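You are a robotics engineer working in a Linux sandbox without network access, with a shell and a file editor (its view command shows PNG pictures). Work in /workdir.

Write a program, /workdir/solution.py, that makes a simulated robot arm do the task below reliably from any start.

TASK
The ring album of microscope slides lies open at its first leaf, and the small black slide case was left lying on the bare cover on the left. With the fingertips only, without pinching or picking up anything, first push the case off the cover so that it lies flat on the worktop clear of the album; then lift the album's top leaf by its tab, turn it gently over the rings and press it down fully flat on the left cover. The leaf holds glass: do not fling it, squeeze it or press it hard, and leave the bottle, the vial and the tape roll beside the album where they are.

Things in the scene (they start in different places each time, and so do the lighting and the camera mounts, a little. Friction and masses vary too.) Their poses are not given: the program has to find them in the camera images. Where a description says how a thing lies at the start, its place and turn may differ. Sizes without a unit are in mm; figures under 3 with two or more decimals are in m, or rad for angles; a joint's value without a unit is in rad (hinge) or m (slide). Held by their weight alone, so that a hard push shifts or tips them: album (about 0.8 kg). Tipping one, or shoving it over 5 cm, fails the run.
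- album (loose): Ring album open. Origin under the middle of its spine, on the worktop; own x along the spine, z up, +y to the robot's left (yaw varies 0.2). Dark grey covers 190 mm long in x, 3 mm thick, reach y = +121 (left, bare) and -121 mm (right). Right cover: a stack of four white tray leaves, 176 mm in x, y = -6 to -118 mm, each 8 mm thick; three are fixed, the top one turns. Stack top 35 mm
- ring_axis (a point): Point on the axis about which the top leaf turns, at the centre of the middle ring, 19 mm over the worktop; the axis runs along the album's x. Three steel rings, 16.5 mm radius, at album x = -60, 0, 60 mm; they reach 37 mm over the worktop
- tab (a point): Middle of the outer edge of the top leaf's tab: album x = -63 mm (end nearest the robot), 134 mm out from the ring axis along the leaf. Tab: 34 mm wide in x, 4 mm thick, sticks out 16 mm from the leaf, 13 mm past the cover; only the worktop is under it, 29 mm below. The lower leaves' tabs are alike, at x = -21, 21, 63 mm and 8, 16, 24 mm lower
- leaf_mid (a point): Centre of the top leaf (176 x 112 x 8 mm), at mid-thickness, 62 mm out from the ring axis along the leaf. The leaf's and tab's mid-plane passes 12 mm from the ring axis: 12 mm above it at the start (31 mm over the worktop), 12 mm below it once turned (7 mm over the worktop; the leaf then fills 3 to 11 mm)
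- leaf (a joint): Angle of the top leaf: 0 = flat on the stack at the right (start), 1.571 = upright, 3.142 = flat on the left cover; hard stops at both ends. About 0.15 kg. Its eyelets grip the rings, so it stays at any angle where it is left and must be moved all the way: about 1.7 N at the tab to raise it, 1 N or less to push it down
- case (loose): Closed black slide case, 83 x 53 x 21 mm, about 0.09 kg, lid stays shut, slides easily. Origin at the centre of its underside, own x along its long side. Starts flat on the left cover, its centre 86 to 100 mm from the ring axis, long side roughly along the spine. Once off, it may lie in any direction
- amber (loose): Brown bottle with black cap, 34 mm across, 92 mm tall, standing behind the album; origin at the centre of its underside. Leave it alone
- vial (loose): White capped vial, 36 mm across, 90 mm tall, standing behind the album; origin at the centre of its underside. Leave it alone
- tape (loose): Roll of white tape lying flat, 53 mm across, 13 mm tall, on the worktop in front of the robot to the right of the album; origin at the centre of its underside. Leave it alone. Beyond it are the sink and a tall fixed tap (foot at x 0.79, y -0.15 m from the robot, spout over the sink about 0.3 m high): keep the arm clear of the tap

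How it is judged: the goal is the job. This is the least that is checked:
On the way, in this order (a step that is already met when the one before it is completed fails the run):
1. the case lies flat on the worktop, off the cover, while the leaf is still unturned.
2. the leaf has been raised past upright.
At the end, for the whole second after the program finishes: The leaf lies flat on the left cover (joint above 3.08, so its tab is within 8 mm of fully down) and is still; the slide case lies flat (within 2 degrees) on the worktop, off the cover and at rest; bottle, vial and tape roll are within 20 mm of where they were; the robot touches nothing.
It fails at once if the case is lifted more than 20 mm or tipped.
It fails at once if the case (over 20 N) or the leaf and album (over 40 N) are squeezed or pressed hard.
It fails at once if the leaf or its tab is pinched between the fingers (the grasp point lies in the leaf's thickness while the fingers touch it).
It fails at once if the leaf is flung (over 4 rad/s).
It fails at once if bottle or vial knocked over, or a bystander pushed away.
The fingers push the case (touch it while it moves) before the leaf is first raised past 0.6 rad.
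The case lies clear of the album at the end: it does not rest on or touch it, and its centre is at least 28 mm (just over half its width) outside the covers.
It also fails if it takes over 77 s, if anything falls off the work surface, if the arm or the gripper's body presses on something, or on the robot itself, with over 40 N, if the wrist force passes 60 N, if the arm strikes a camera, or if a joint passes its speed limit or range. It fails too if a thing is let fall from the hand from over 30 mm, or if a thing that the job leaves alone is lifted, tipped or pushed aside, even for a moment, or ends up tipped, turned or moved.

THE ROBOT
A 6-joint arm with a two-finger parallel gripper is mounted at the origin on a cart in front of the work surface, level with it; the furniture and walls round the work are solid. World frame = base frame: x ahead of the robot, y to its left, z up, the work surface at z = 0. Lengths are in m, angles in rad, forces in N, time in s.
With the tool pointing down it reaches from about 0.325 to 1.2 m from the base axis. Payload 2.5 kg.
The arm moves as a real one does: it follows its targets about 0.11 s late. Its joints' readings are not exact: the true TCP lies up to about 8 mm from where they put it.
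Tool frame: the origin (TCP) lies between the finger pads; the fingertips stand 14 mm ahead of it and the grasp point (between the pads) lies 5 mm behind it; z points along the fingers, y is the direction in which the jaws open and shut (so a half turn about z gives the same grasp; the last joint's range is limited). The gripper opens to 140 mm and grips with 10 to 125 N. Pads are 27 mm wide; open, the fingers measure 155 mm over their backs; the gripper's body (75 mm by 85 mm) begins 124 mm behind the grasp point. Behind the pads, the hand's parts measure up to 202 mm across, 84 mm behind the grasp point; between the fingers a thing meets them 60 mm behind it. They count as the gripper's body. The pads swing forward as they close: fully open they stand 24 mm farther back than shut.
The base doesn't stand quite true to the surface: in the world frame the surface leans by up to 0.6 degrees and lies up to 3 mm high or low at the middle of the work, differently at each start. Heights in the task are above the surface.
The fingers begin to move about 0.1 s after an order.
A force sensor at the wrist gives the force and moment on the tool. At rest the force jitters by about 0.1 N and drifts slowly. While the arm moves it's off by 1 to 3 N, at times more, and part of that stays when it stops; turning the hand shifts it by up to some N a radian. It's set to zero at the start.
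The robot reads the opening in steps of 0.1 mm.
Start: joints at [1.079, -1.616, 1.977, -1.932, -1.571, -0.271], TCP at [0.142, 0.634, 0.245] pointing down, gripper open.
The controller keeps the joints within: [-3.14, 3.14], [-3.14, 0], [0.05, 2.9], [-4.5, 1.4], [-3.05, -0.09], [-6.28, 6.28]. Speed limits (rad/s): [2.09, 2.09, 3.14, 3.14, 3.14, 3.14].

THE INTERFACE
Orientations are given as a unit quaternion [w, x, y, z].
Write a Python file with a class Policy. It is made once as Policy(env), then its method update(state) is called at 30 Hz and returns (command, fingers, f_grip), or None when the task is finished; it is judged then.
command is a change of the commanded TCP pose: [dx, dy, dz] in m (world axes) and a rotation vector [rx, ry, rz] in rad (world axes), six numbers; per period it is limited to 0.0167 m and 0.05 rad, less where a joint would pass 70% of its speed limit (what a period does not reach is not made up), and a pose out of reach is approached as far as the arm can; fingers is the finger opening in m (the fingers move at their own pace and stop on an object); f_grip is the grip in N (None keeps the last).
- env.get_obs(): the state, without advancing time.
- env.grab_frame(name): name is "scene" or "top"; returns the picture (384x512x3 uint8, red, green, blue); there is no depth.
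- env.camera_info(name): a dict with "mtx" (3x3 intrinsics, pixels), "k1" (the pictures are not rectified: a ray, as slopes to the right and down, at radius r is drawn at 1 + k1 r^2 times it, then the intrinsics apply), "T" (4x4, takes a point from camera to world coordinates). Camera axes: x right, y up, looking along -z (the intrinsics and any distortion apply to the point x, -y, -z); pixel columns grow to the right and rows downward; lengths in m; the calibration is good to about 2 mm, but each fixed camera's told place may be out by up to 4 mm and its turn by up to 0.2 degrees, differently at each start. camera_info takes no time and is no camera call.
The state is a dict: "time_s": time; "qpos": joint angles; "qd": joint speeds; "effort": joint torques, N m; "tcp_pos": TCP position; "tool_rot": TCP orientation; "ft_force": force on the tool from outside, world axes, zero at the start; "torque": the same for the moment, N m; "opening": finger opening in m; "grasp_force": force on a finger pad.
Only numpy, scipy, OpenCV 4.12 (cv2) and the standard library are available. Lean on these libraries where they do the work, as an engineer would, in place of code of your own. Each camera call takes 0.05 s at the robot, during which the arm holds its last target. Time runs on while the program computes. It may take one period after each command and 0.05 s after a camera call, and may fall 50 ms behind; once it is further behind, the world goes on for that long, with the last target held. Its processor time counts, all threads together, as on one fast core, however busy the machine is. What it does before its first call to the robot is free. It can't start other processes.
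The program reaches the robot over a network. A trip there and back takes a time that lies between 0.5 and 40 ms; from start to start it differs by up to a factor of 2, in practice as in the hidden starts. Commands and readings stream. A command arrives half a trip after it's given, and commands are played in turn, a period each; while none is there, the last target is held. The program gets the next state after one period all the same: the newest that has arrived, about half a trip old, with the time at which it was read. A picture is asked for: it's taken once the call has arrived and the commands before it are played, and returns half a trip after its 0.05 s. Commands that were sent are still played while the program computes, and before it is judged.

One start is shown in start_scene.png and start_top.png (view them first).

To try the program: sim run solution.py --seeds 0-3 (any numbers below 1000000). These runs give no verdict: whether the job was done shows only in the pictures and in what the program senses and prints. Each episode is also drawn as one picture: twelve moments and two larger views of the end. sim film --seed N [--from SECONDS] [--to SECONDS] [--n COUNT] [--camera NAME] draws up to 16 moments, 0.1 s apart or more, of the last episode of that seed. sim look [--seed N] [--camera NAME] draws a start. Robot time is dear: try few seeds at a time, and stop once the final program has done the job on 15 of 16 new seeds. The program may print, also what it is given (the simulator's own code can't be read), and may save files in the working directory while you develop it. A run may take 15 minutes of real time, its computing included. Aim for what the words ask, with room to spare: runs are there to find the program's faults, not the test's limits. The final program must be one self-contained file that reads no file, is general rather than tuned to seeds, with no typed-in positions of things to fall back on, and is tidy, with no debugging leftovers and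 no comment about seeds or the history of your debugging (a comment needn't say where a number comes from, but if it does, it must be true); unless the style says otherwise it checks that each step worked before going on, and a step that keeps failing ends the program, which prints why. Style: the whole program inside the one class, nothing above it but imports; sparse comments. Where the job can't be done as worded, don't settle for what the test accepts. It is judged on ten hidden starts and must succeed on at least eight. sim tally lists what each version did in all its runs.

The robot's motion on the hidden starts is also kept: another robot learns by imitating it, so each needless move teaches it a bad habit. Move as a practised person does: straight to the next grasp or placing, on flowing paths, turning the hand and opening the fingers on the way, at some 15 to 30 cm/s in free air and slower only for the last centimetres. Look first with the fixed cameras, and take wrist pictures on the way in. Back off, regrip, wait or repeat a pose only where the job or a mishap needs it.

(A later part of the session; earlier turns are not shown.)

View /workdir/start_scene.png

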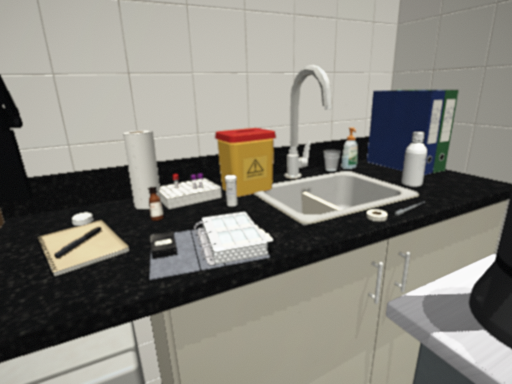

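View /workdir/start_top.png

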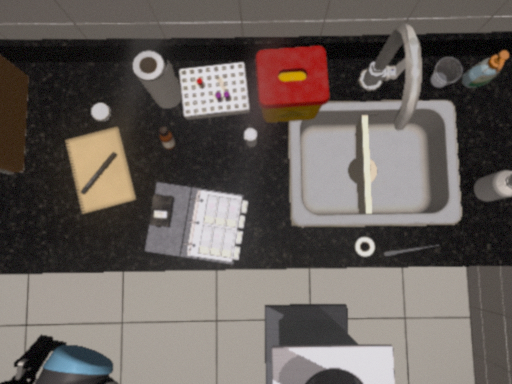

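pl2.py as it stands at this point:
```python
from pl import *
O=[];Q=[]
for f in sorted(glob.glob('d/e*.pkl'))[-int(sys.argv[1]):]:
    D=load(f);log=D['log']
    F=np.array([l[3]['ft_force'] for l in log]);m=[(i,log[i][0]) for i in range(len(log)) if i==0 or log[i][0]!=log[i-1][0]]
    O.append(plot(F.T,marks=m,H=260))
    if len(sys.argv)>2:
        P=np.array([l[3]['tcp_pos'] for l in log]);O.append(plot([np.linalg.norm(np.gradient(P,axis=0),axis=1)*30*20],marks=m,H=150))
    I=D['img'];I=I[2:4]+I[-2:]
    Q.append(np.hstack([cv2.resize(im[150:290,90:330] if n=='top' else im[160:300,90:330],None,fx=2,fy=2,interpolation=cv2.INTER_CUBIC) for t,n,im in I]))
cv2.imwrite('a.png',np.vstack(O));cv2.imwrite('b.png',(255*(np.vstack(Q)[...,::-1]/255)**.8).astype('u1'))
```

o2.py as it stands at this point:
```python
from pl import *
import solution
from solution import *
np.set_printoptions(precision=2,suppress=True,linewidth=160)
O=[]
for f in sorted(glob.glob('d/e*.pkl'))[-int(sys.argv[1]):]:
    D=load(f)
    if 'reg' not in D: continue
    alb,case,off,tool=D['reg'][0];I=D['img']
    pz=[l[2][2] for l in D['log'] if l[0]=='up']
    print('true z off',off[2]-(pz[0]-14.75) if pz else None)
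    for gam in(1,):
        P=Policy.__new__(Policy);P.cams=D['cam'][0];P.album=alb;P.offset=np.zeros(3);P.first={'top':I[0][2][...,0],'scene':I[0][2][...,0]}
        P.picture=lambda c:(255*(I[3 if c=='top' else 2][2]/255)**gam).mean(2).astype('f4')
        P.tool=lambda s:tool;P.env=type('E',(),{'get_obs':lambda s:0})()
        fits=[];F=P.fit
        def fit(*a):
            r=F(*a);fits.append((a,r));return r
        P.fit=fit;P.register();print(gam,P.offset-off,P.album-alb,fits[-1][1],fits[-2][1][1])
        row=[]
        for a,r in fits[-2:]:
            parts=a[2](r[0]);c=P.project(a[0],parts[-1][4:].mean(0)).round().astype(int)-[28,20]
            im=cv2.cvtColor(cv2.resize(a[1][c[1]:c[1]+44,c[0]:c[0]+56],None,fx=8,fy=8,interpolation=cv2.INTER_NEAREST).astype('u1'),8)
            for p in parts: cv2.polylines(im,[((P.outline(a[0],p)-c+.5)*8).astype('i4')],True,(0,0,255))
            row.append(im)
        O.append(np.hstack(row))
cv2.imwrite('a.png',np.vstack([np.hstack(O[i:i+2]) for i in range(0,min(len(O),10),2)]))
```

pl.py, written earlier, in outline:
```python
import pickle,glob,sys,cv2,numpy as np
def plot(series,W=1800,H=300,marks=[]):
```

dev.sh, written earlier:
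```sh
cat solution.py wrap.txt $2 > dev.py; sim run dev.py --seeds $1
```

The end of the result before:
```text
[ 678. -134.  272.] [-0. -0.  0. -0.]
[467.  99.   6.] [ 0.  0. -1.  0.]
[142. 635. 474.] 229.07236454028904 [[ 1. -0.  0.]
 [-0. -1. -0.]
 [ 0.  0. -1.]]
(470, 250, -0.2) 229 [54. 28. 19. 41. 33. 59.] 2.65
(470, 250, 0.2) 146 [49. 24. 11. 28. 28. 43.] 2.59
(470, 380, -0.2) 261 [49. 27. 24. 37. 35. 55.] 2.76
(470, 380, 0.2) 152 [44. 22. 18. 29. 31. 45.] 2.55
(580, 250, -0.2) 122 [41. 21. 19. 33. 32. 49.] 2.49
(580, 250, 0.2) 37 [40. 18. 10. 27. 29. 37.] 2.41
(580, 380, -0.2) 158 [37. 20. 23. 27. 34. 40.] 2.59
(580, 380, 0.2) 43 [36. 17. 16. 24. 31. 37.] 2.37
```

```bash
cd /workdir; sh dev.sh 20-25; python3 pl2.py 6
```

View /workdir/a.png

View /workdir/b.png

```text
seed 20: ran (15.84 s, 0.39 s of it while the program computed)
  peaks (forces smoothed over 0.04 s; joint_speed as a share of its limit): {'wrist_N': 6.2, 'joint_speed': 0.45}
  printed:
    album [548.69 301.88  -0.04] case [-1.4  88.51  0.2 ] plan (np.float64(-1.4005768331240718), array([  8.22, 165.5 ]))
    reg t=7.1 off [-8.49 -7.08  1.44] dalb [ 2.18  2.52 -0.1 ] case [ 10.82 154.39   0.05] q [0.97 0.85 0.85]
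    press at [-66.01 122.55  14.99   0.     0.52]
    white top True
    end (array([-0.4 , -0.87, -0.53]), np.float64(0.81))
seed 21: ran (18.32 s, 0.29 s of it while the program computed)
  peaks (forces smoothed over 0.04 s; joint_speed as a share of its limit): {'wrist_N': 6.11, 'joint_speed': 0.5}
  printed:
    album [525.81 332.23  -0.17] case [  9.71 100.84  -0.15] plan (np.float64(-80.0), array([-80. , 176.5]))
    reg t=10.2 off [-4.18  2.47  2.92] dalb [0.19 0.73 0.14] case [-80.95 177.     0.05] q [0.98 0.95 0.96]
    press at [-66.11 121.97  18.99   0.02   0.52]
    white top True
    end (array([ 2.37,  5.41, -3.95]), np.float64(0.91))
seed 22: ran (15.6 s, 0.38 s of it while the program computed)
  peaks (forces smoothed over 0.04 s; joint_speed as a share of its limit): {'wrist_N': 6.36, 'joint_speed': 0.5}
  printed:
    album [486.85 326.78  -0.  ] case [  0.73 100.12   0.15] plan (np.float64(0.7292644136098273), array([-18.36, 176.5 ]))
    reg t=7.0 off [-5.52 -3.14  3.39] dalb [ 0.    0.44 -0.06] case [-12.26 170.68   0.06] q [0.97 0.98 0.95]
    press at [-66.08 122.57  16.37   0.     0.52]
    white top True
    end (array([-0.82,  0.82, -0.34]), np.float64(0.95))
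seed 23: ran (17.87 s, 0.3 s of it while the program computed)
  peaks (forces smoothed over 0.04 s; joint_speed as a share of its limit): {'wrist_N': 7.22, 'joint_speed': 0.56}
  printed:
    album [481.04 333.07  -0.17] case [10.46 97.85 -0.09] plan (np.float64(-40.0), array([-40. , 176.5]))
    reg t=9.5 off [-5.42 -3.63  1.63] dalb [-0.05  0.85  0.59] case [-39.58 169.6    0.04] q [0.97 0.95 0.9 ]
    press at [-66.01 122.06  17.12   0.02   0.52]
    white top True
    end (array([ 0.47,  0.73, -0.67]), np.float64(0.94))
seed 24: ran (15.25 s, 0.31 s of it while the program computed)
  peaks (forces smoothed over 0.04 s; joint_speed as a share of its limit): {'wrist_N': 10.52, 'joint_speed': 0.44}
  printed:
    album [554.58 316.88  -0.05] case [ 5.37 94.39 -0.15] plan (np.float64(5.367825248327289), array([ 40.92, 165.5 ]))
    reg t=7.1 off [-10.6    3.39   2.47] dalb [0.16 1.11 0.3 ] case [ 43.42 163.92  -0.19] q [0.98 0.95 0.9 ]
    press at [-65.96 122.54  19.39   0.     0.52]
    white top True
    end (array([ 0.88,  1.24, -1.29]), np.float64(0.85))
seed 25: ran (1.76 s, 0.11 s of it while the program computed)
  peaks (forces smoothed over 0.04 s; joint_speed as a share of its limit): {'wrist_N': 0.03, 'joint_speed': 0.0}
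  printed:
    Stopped: the album and the case were not recognised
    end (array([-2.91, -1.94, -1.74]), np.float64(0.9))
seed 20 drawn, picture: /workdir/pics/film_28_20.png
seed 21 drawn, picture: /workdir/pics/film_28_21.png
seed 22 drawn, picture: /workdir/pics/film_28_22.png
seed 23 drawn, picture: /workdir/pics/film_28_23.png
seed 24 drawn, picture: /workdir/pics/film_28_24.png
6 run
/workdir/pl.py:5: RuntimeWarning: invalid value encountered in scalar divide
  Y=lambda v:(H-10-(v-lo)/(hi-lo)*(H-20))
Traceback (most recent call last):
  File "/workdir/pl2.py", line 6, in <module>
    O.append(plot(F.T,marks=m,H=260))
             ~~~~^^^^^^^^^^^^^^^^^^^
  File "/workdir/pl.py", line 7, in plot
    cv2.line(im,(0,int(Y(g))),(W,int(Y(g))),(220,220,220));cv2.putText(im,str(g),(0,int(Y(g))),0,.4,(0,0,0))
                   ~~~^^^^^^
ValueError: cannot convert float NaN to integer
```

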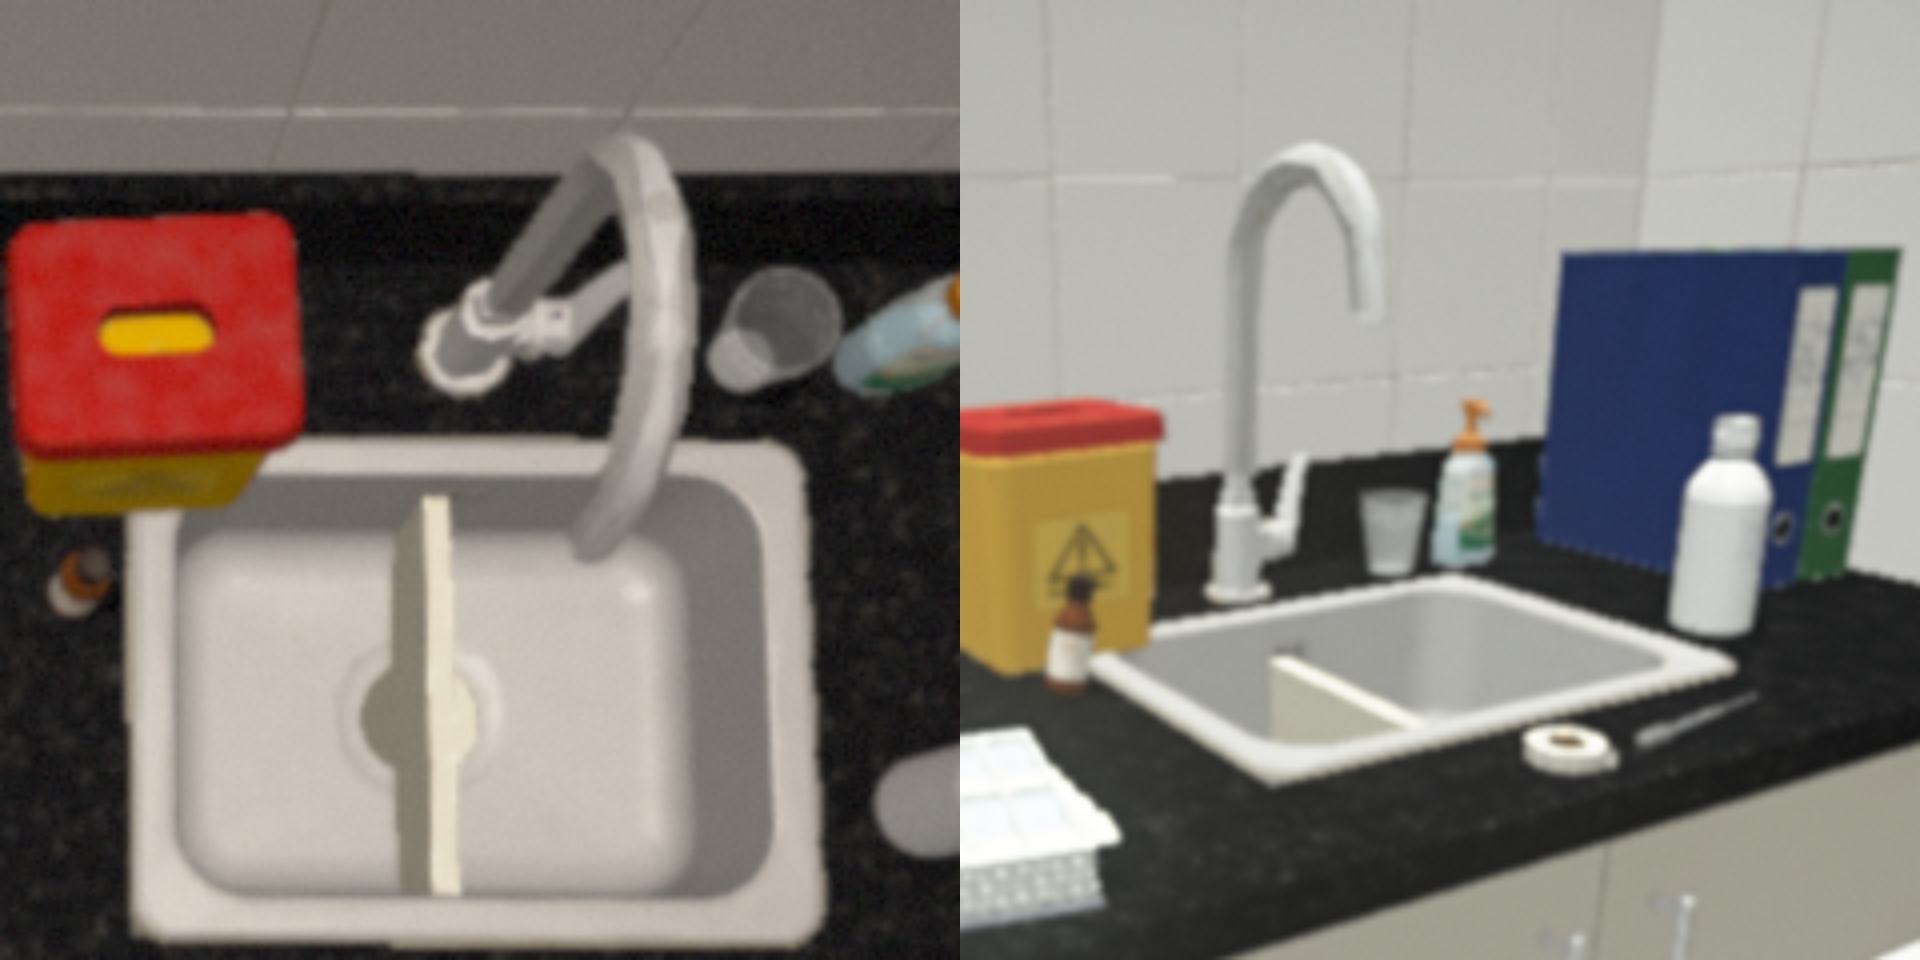

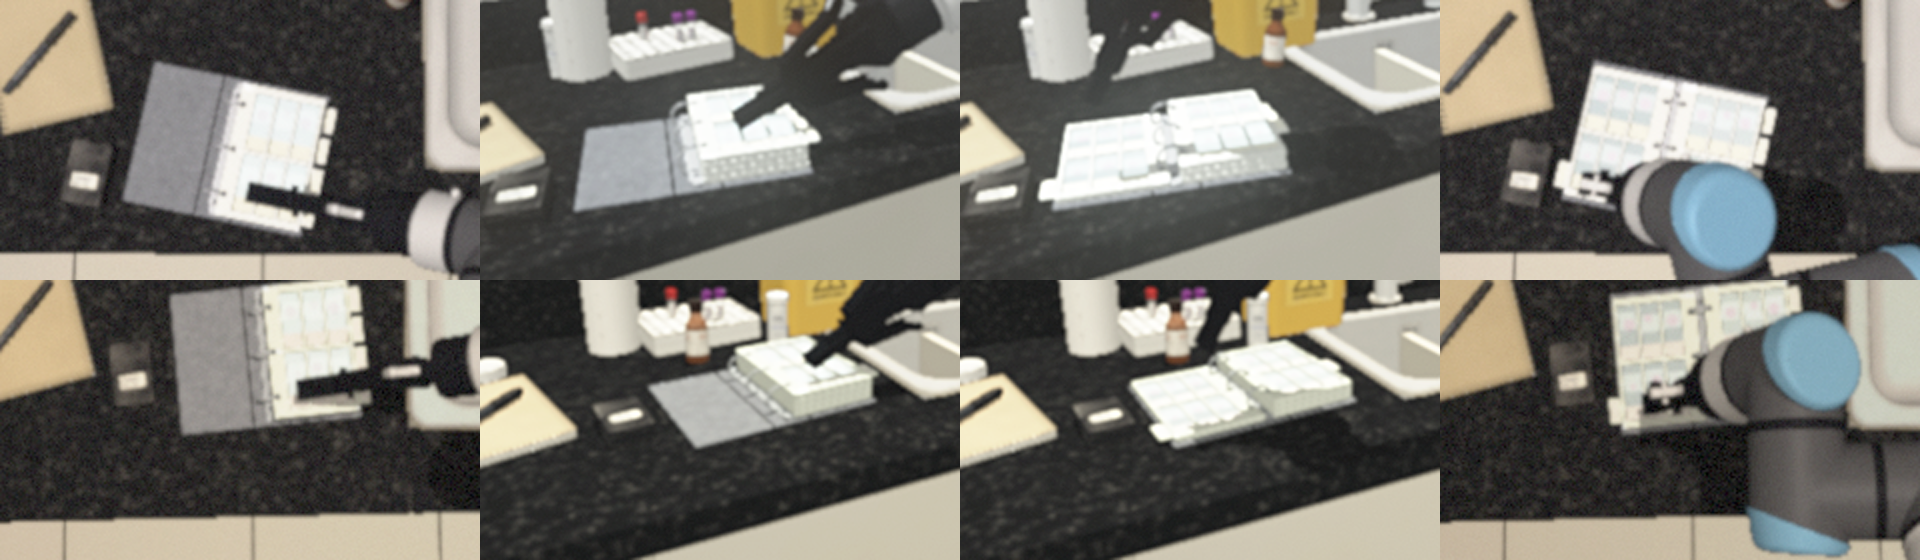

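```bash
cd /workdir; sed -i 's/    O.append(plot(F.T/    if len(F)>5:O.append(plot(F.T/' pl2.py; python3 pl2.py 6; python3 o2.py 6 >/dev/null; cp a.png c.png; python3 pl2.py 6
```

View /workdir/a.png

View /workdir/b.png

View /workdir/c.png

```text
Traceback (most recent call last):
  File "/workdir/o2.py", line 27, in <module>
    cv2.imwrite('a.png',np.vstack([np.hstack(O[i:i+2]) for i in range(0,min(len(O),10),2)]))
                        ~~~~~~~~~^^^^^^^^^^^^^^^^^^^^^^^^^^^^^^^^^^^^^^^^^^^^^^^^^^^^^^^^^^
ValueError: all the input array dimensions except for the concatenation axis must match exactly, but along dimension 1, the array at index 0 has size 1792 and the array at index 2 has size 896
```

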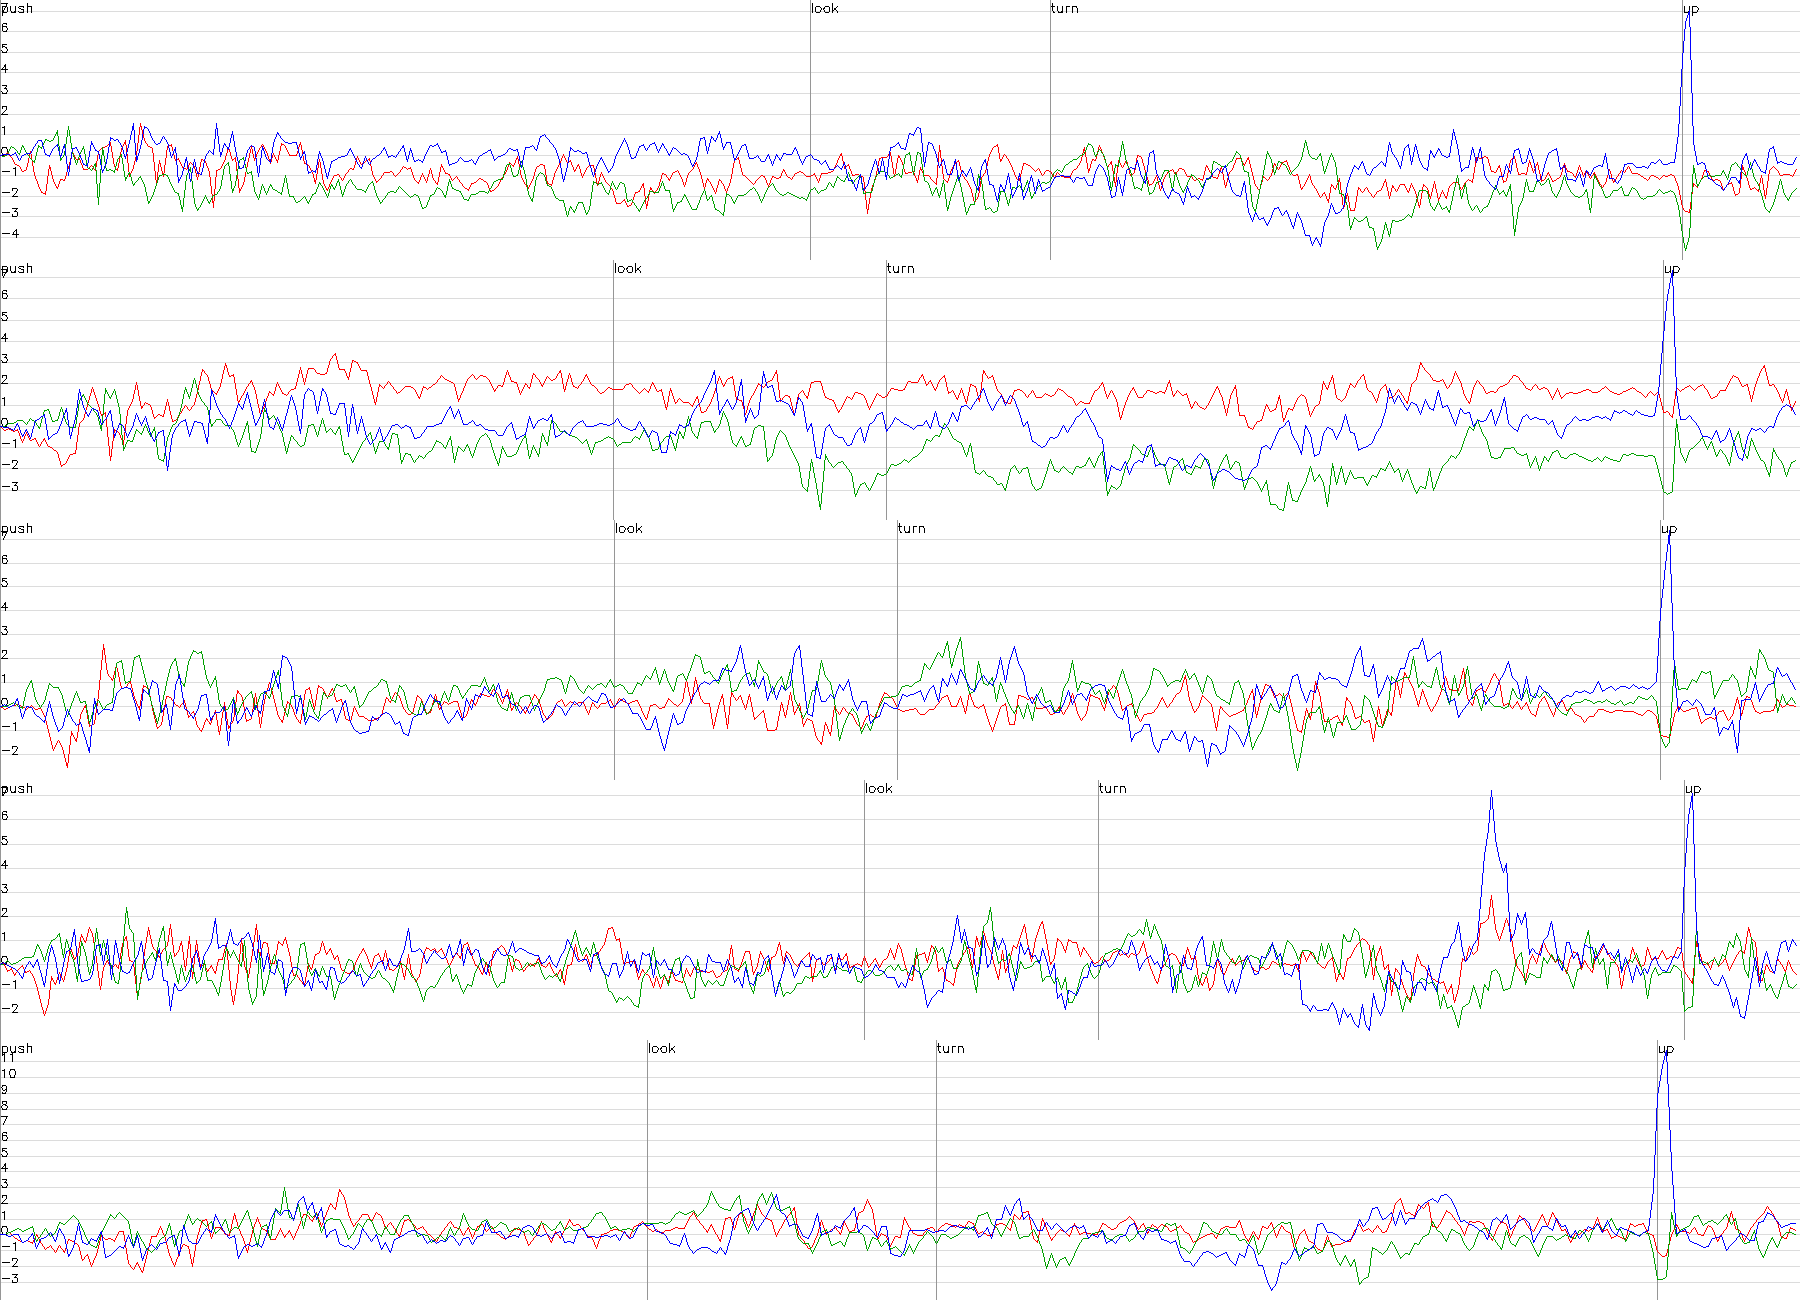

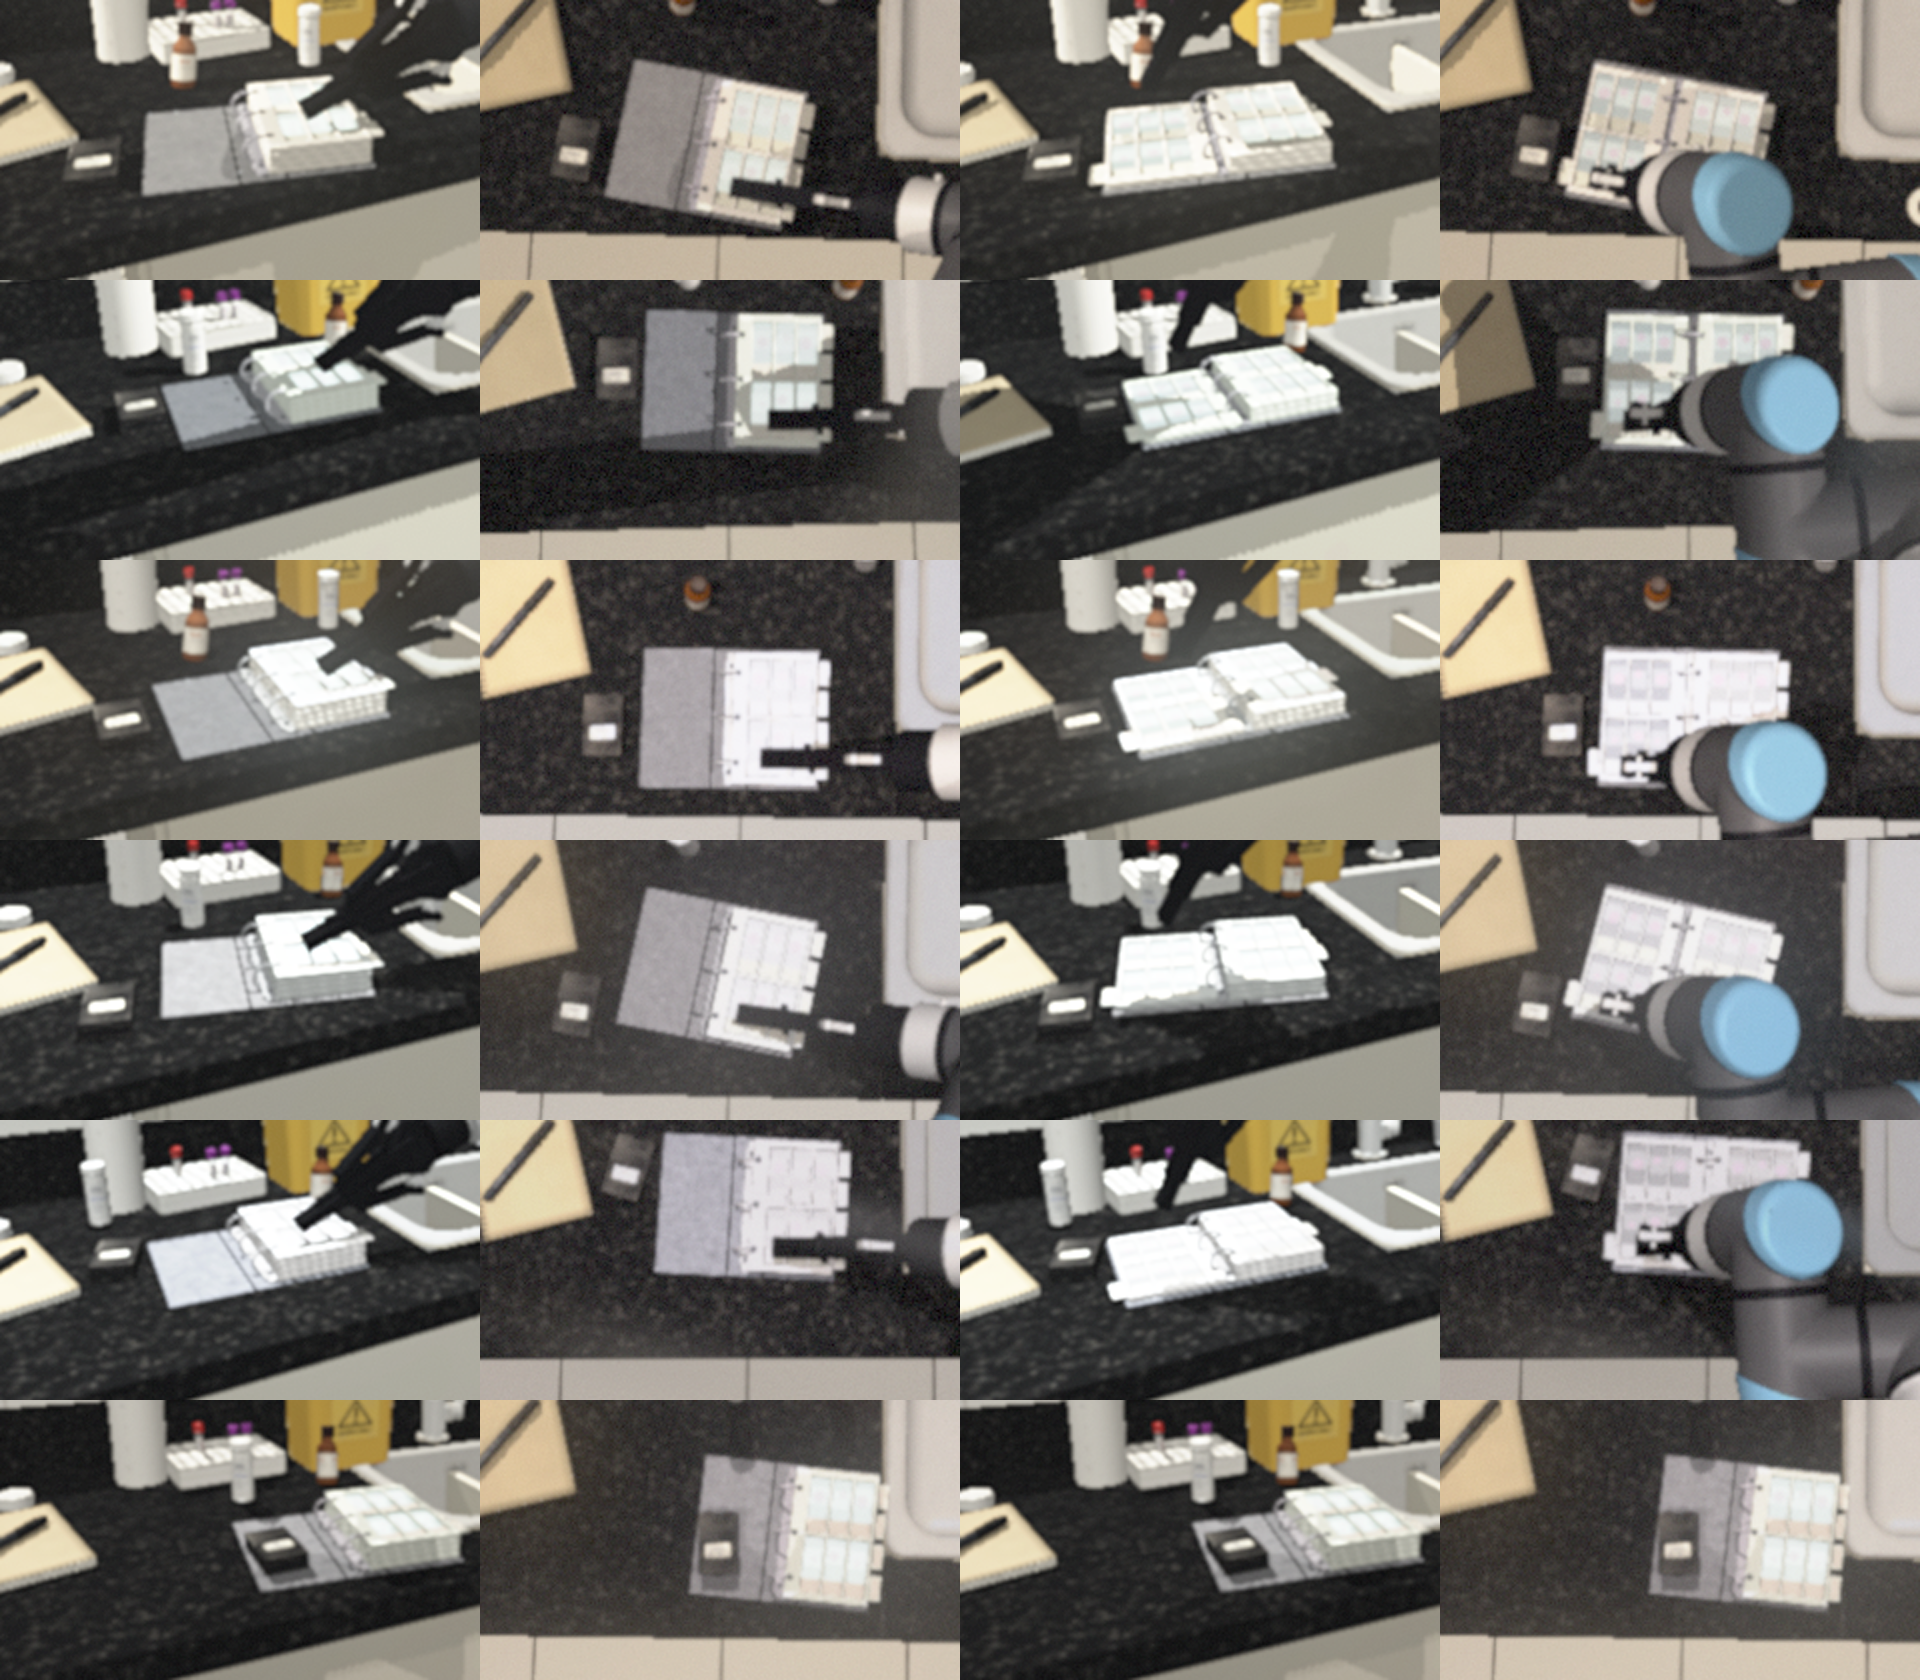

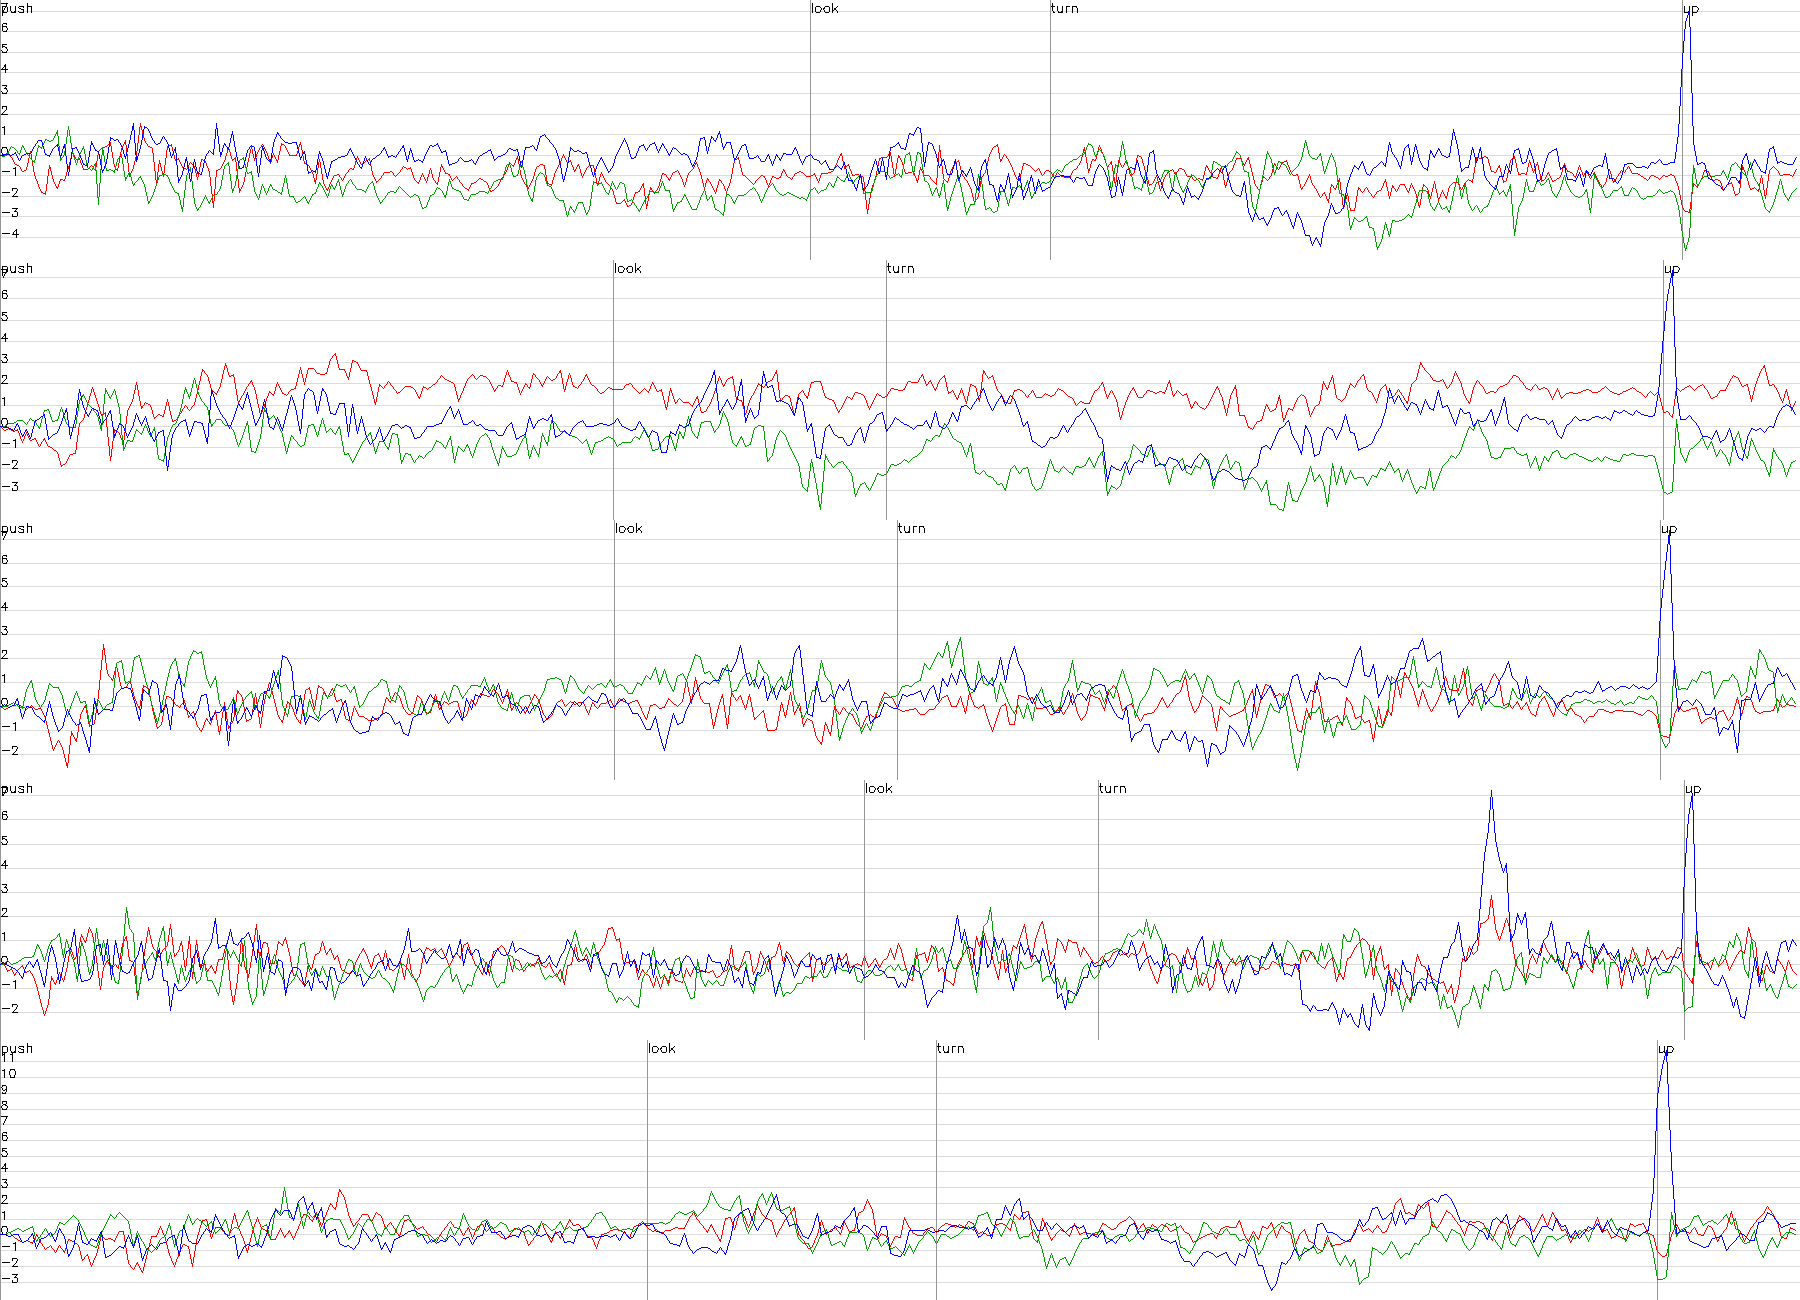

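```bash
cd /workdir; cat > sn.py <<'E'
from pl import *
np.set_printoptions(precision=1,suppress=True)
D=load(sorted(glob.glob('d/e*.pkl'))[-3])
for t,c,h,st in D['log']:
    if t=='turn' and h[1]>0:
        y,z=h[1]+7.5*np.cos(h[4]),h[2]+7.5*np.sin(h[4])-19
        th=np.degrees(np.arctan2(z,-y)%(2*np.pi))-4.5
        if th<150:print(round(th),'psi',round(th-90+np.degrees(h[4])),'r',round(np.hypot(y,z),1),st['ft_force'],st['opening'])
E
python3 sn.py
```

```text
89 psi 46 r 126.8 [ 1.7 -0.8  4.5] 0.0
91 psi 47 r 127.0 [ 1.9 -1.1  5.6] 0.0
93 psi 49 r 127.2 [ 2.9 -0.3  7.2] 0.0
95 psi 50 r 127.3 [ 1.5 -0.2  5.2] 0.0
97 psi 52 r 127.2 [ 1.  -0.4  4.3] 0.0
99 psi 53 r 127.2 [ 1.5 -1.1  3.8] 0.0
101 psi 55 r 127.2 [ 1.9 -1.   4.2] 0.0
103 psi 56 r 127.0 [ 1.4 -1.   1. ] 0.0
105 psi 58 r 127.0 [ 0.3 -0.2  1.3] 0.0
107 psi 59 r 127.0 [-0.1  0.3  2.1] 0.0
110 psi 61 r 126.9 [-0.3  0.5  1.6] 0.0
112 psi 63 r 127.0 [-0.7 -0.8  2.2] 0.0
114 psi 64 r 127.0 [ 0.1 -0.4  0.4] 0.0
116 psi 66 r 127.0 [ 0.4 -0.4  0.7] 0.0
118 psi 67 r 127.0 [ 0.1 -0.5  0.4] 0.0
120 psi 69 r 127.1 [ 0.6 -0.5  0.4] 0.0
122 psi 70 r 127.1 [1.  0.3 1. ] 0.0
124 psi 72 r 127.2 [0.5 0.  1.2] 0.0
126 psi 73 r 127.2 [0.3 0.4 1.8] 0.0
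128 psi 75 r 127.2 [0.1 0.1 0.8] 0.0
130 psi 77 r 127.2 [0.2 0.3 0. ] 0.0
132 psi 78 r 127.3 [ 0.1 -0.1 -0.3] 0.0
134 psi 80 r 127.3 [-0.4 -0.2  0.9] 0.0
136 psi 81 r 127.4 [ 0.2 -0.6  0.9] 0.0
138 psi 83 r 127.3 [ 0.5 -1.   0.2] 0.0
140 psi 84 r 127.4 [ 0.4 -0.2  0.5] 0.0
142 psi 86 r 127.4 [-0.2 -0.1 -0.1] 0.0
144 psi 87 r 127.4 [0.2 0.8 0.8] 0.0
146 psi 88 r 127.5 [-0.1  1.4  0.7] 0.0
148 psi 90 r 127.5 [-0.3 -0.1  0.7] 0.0
150 psi 91 r 127.6 [0.3 0.7 0.2] 0.0
```

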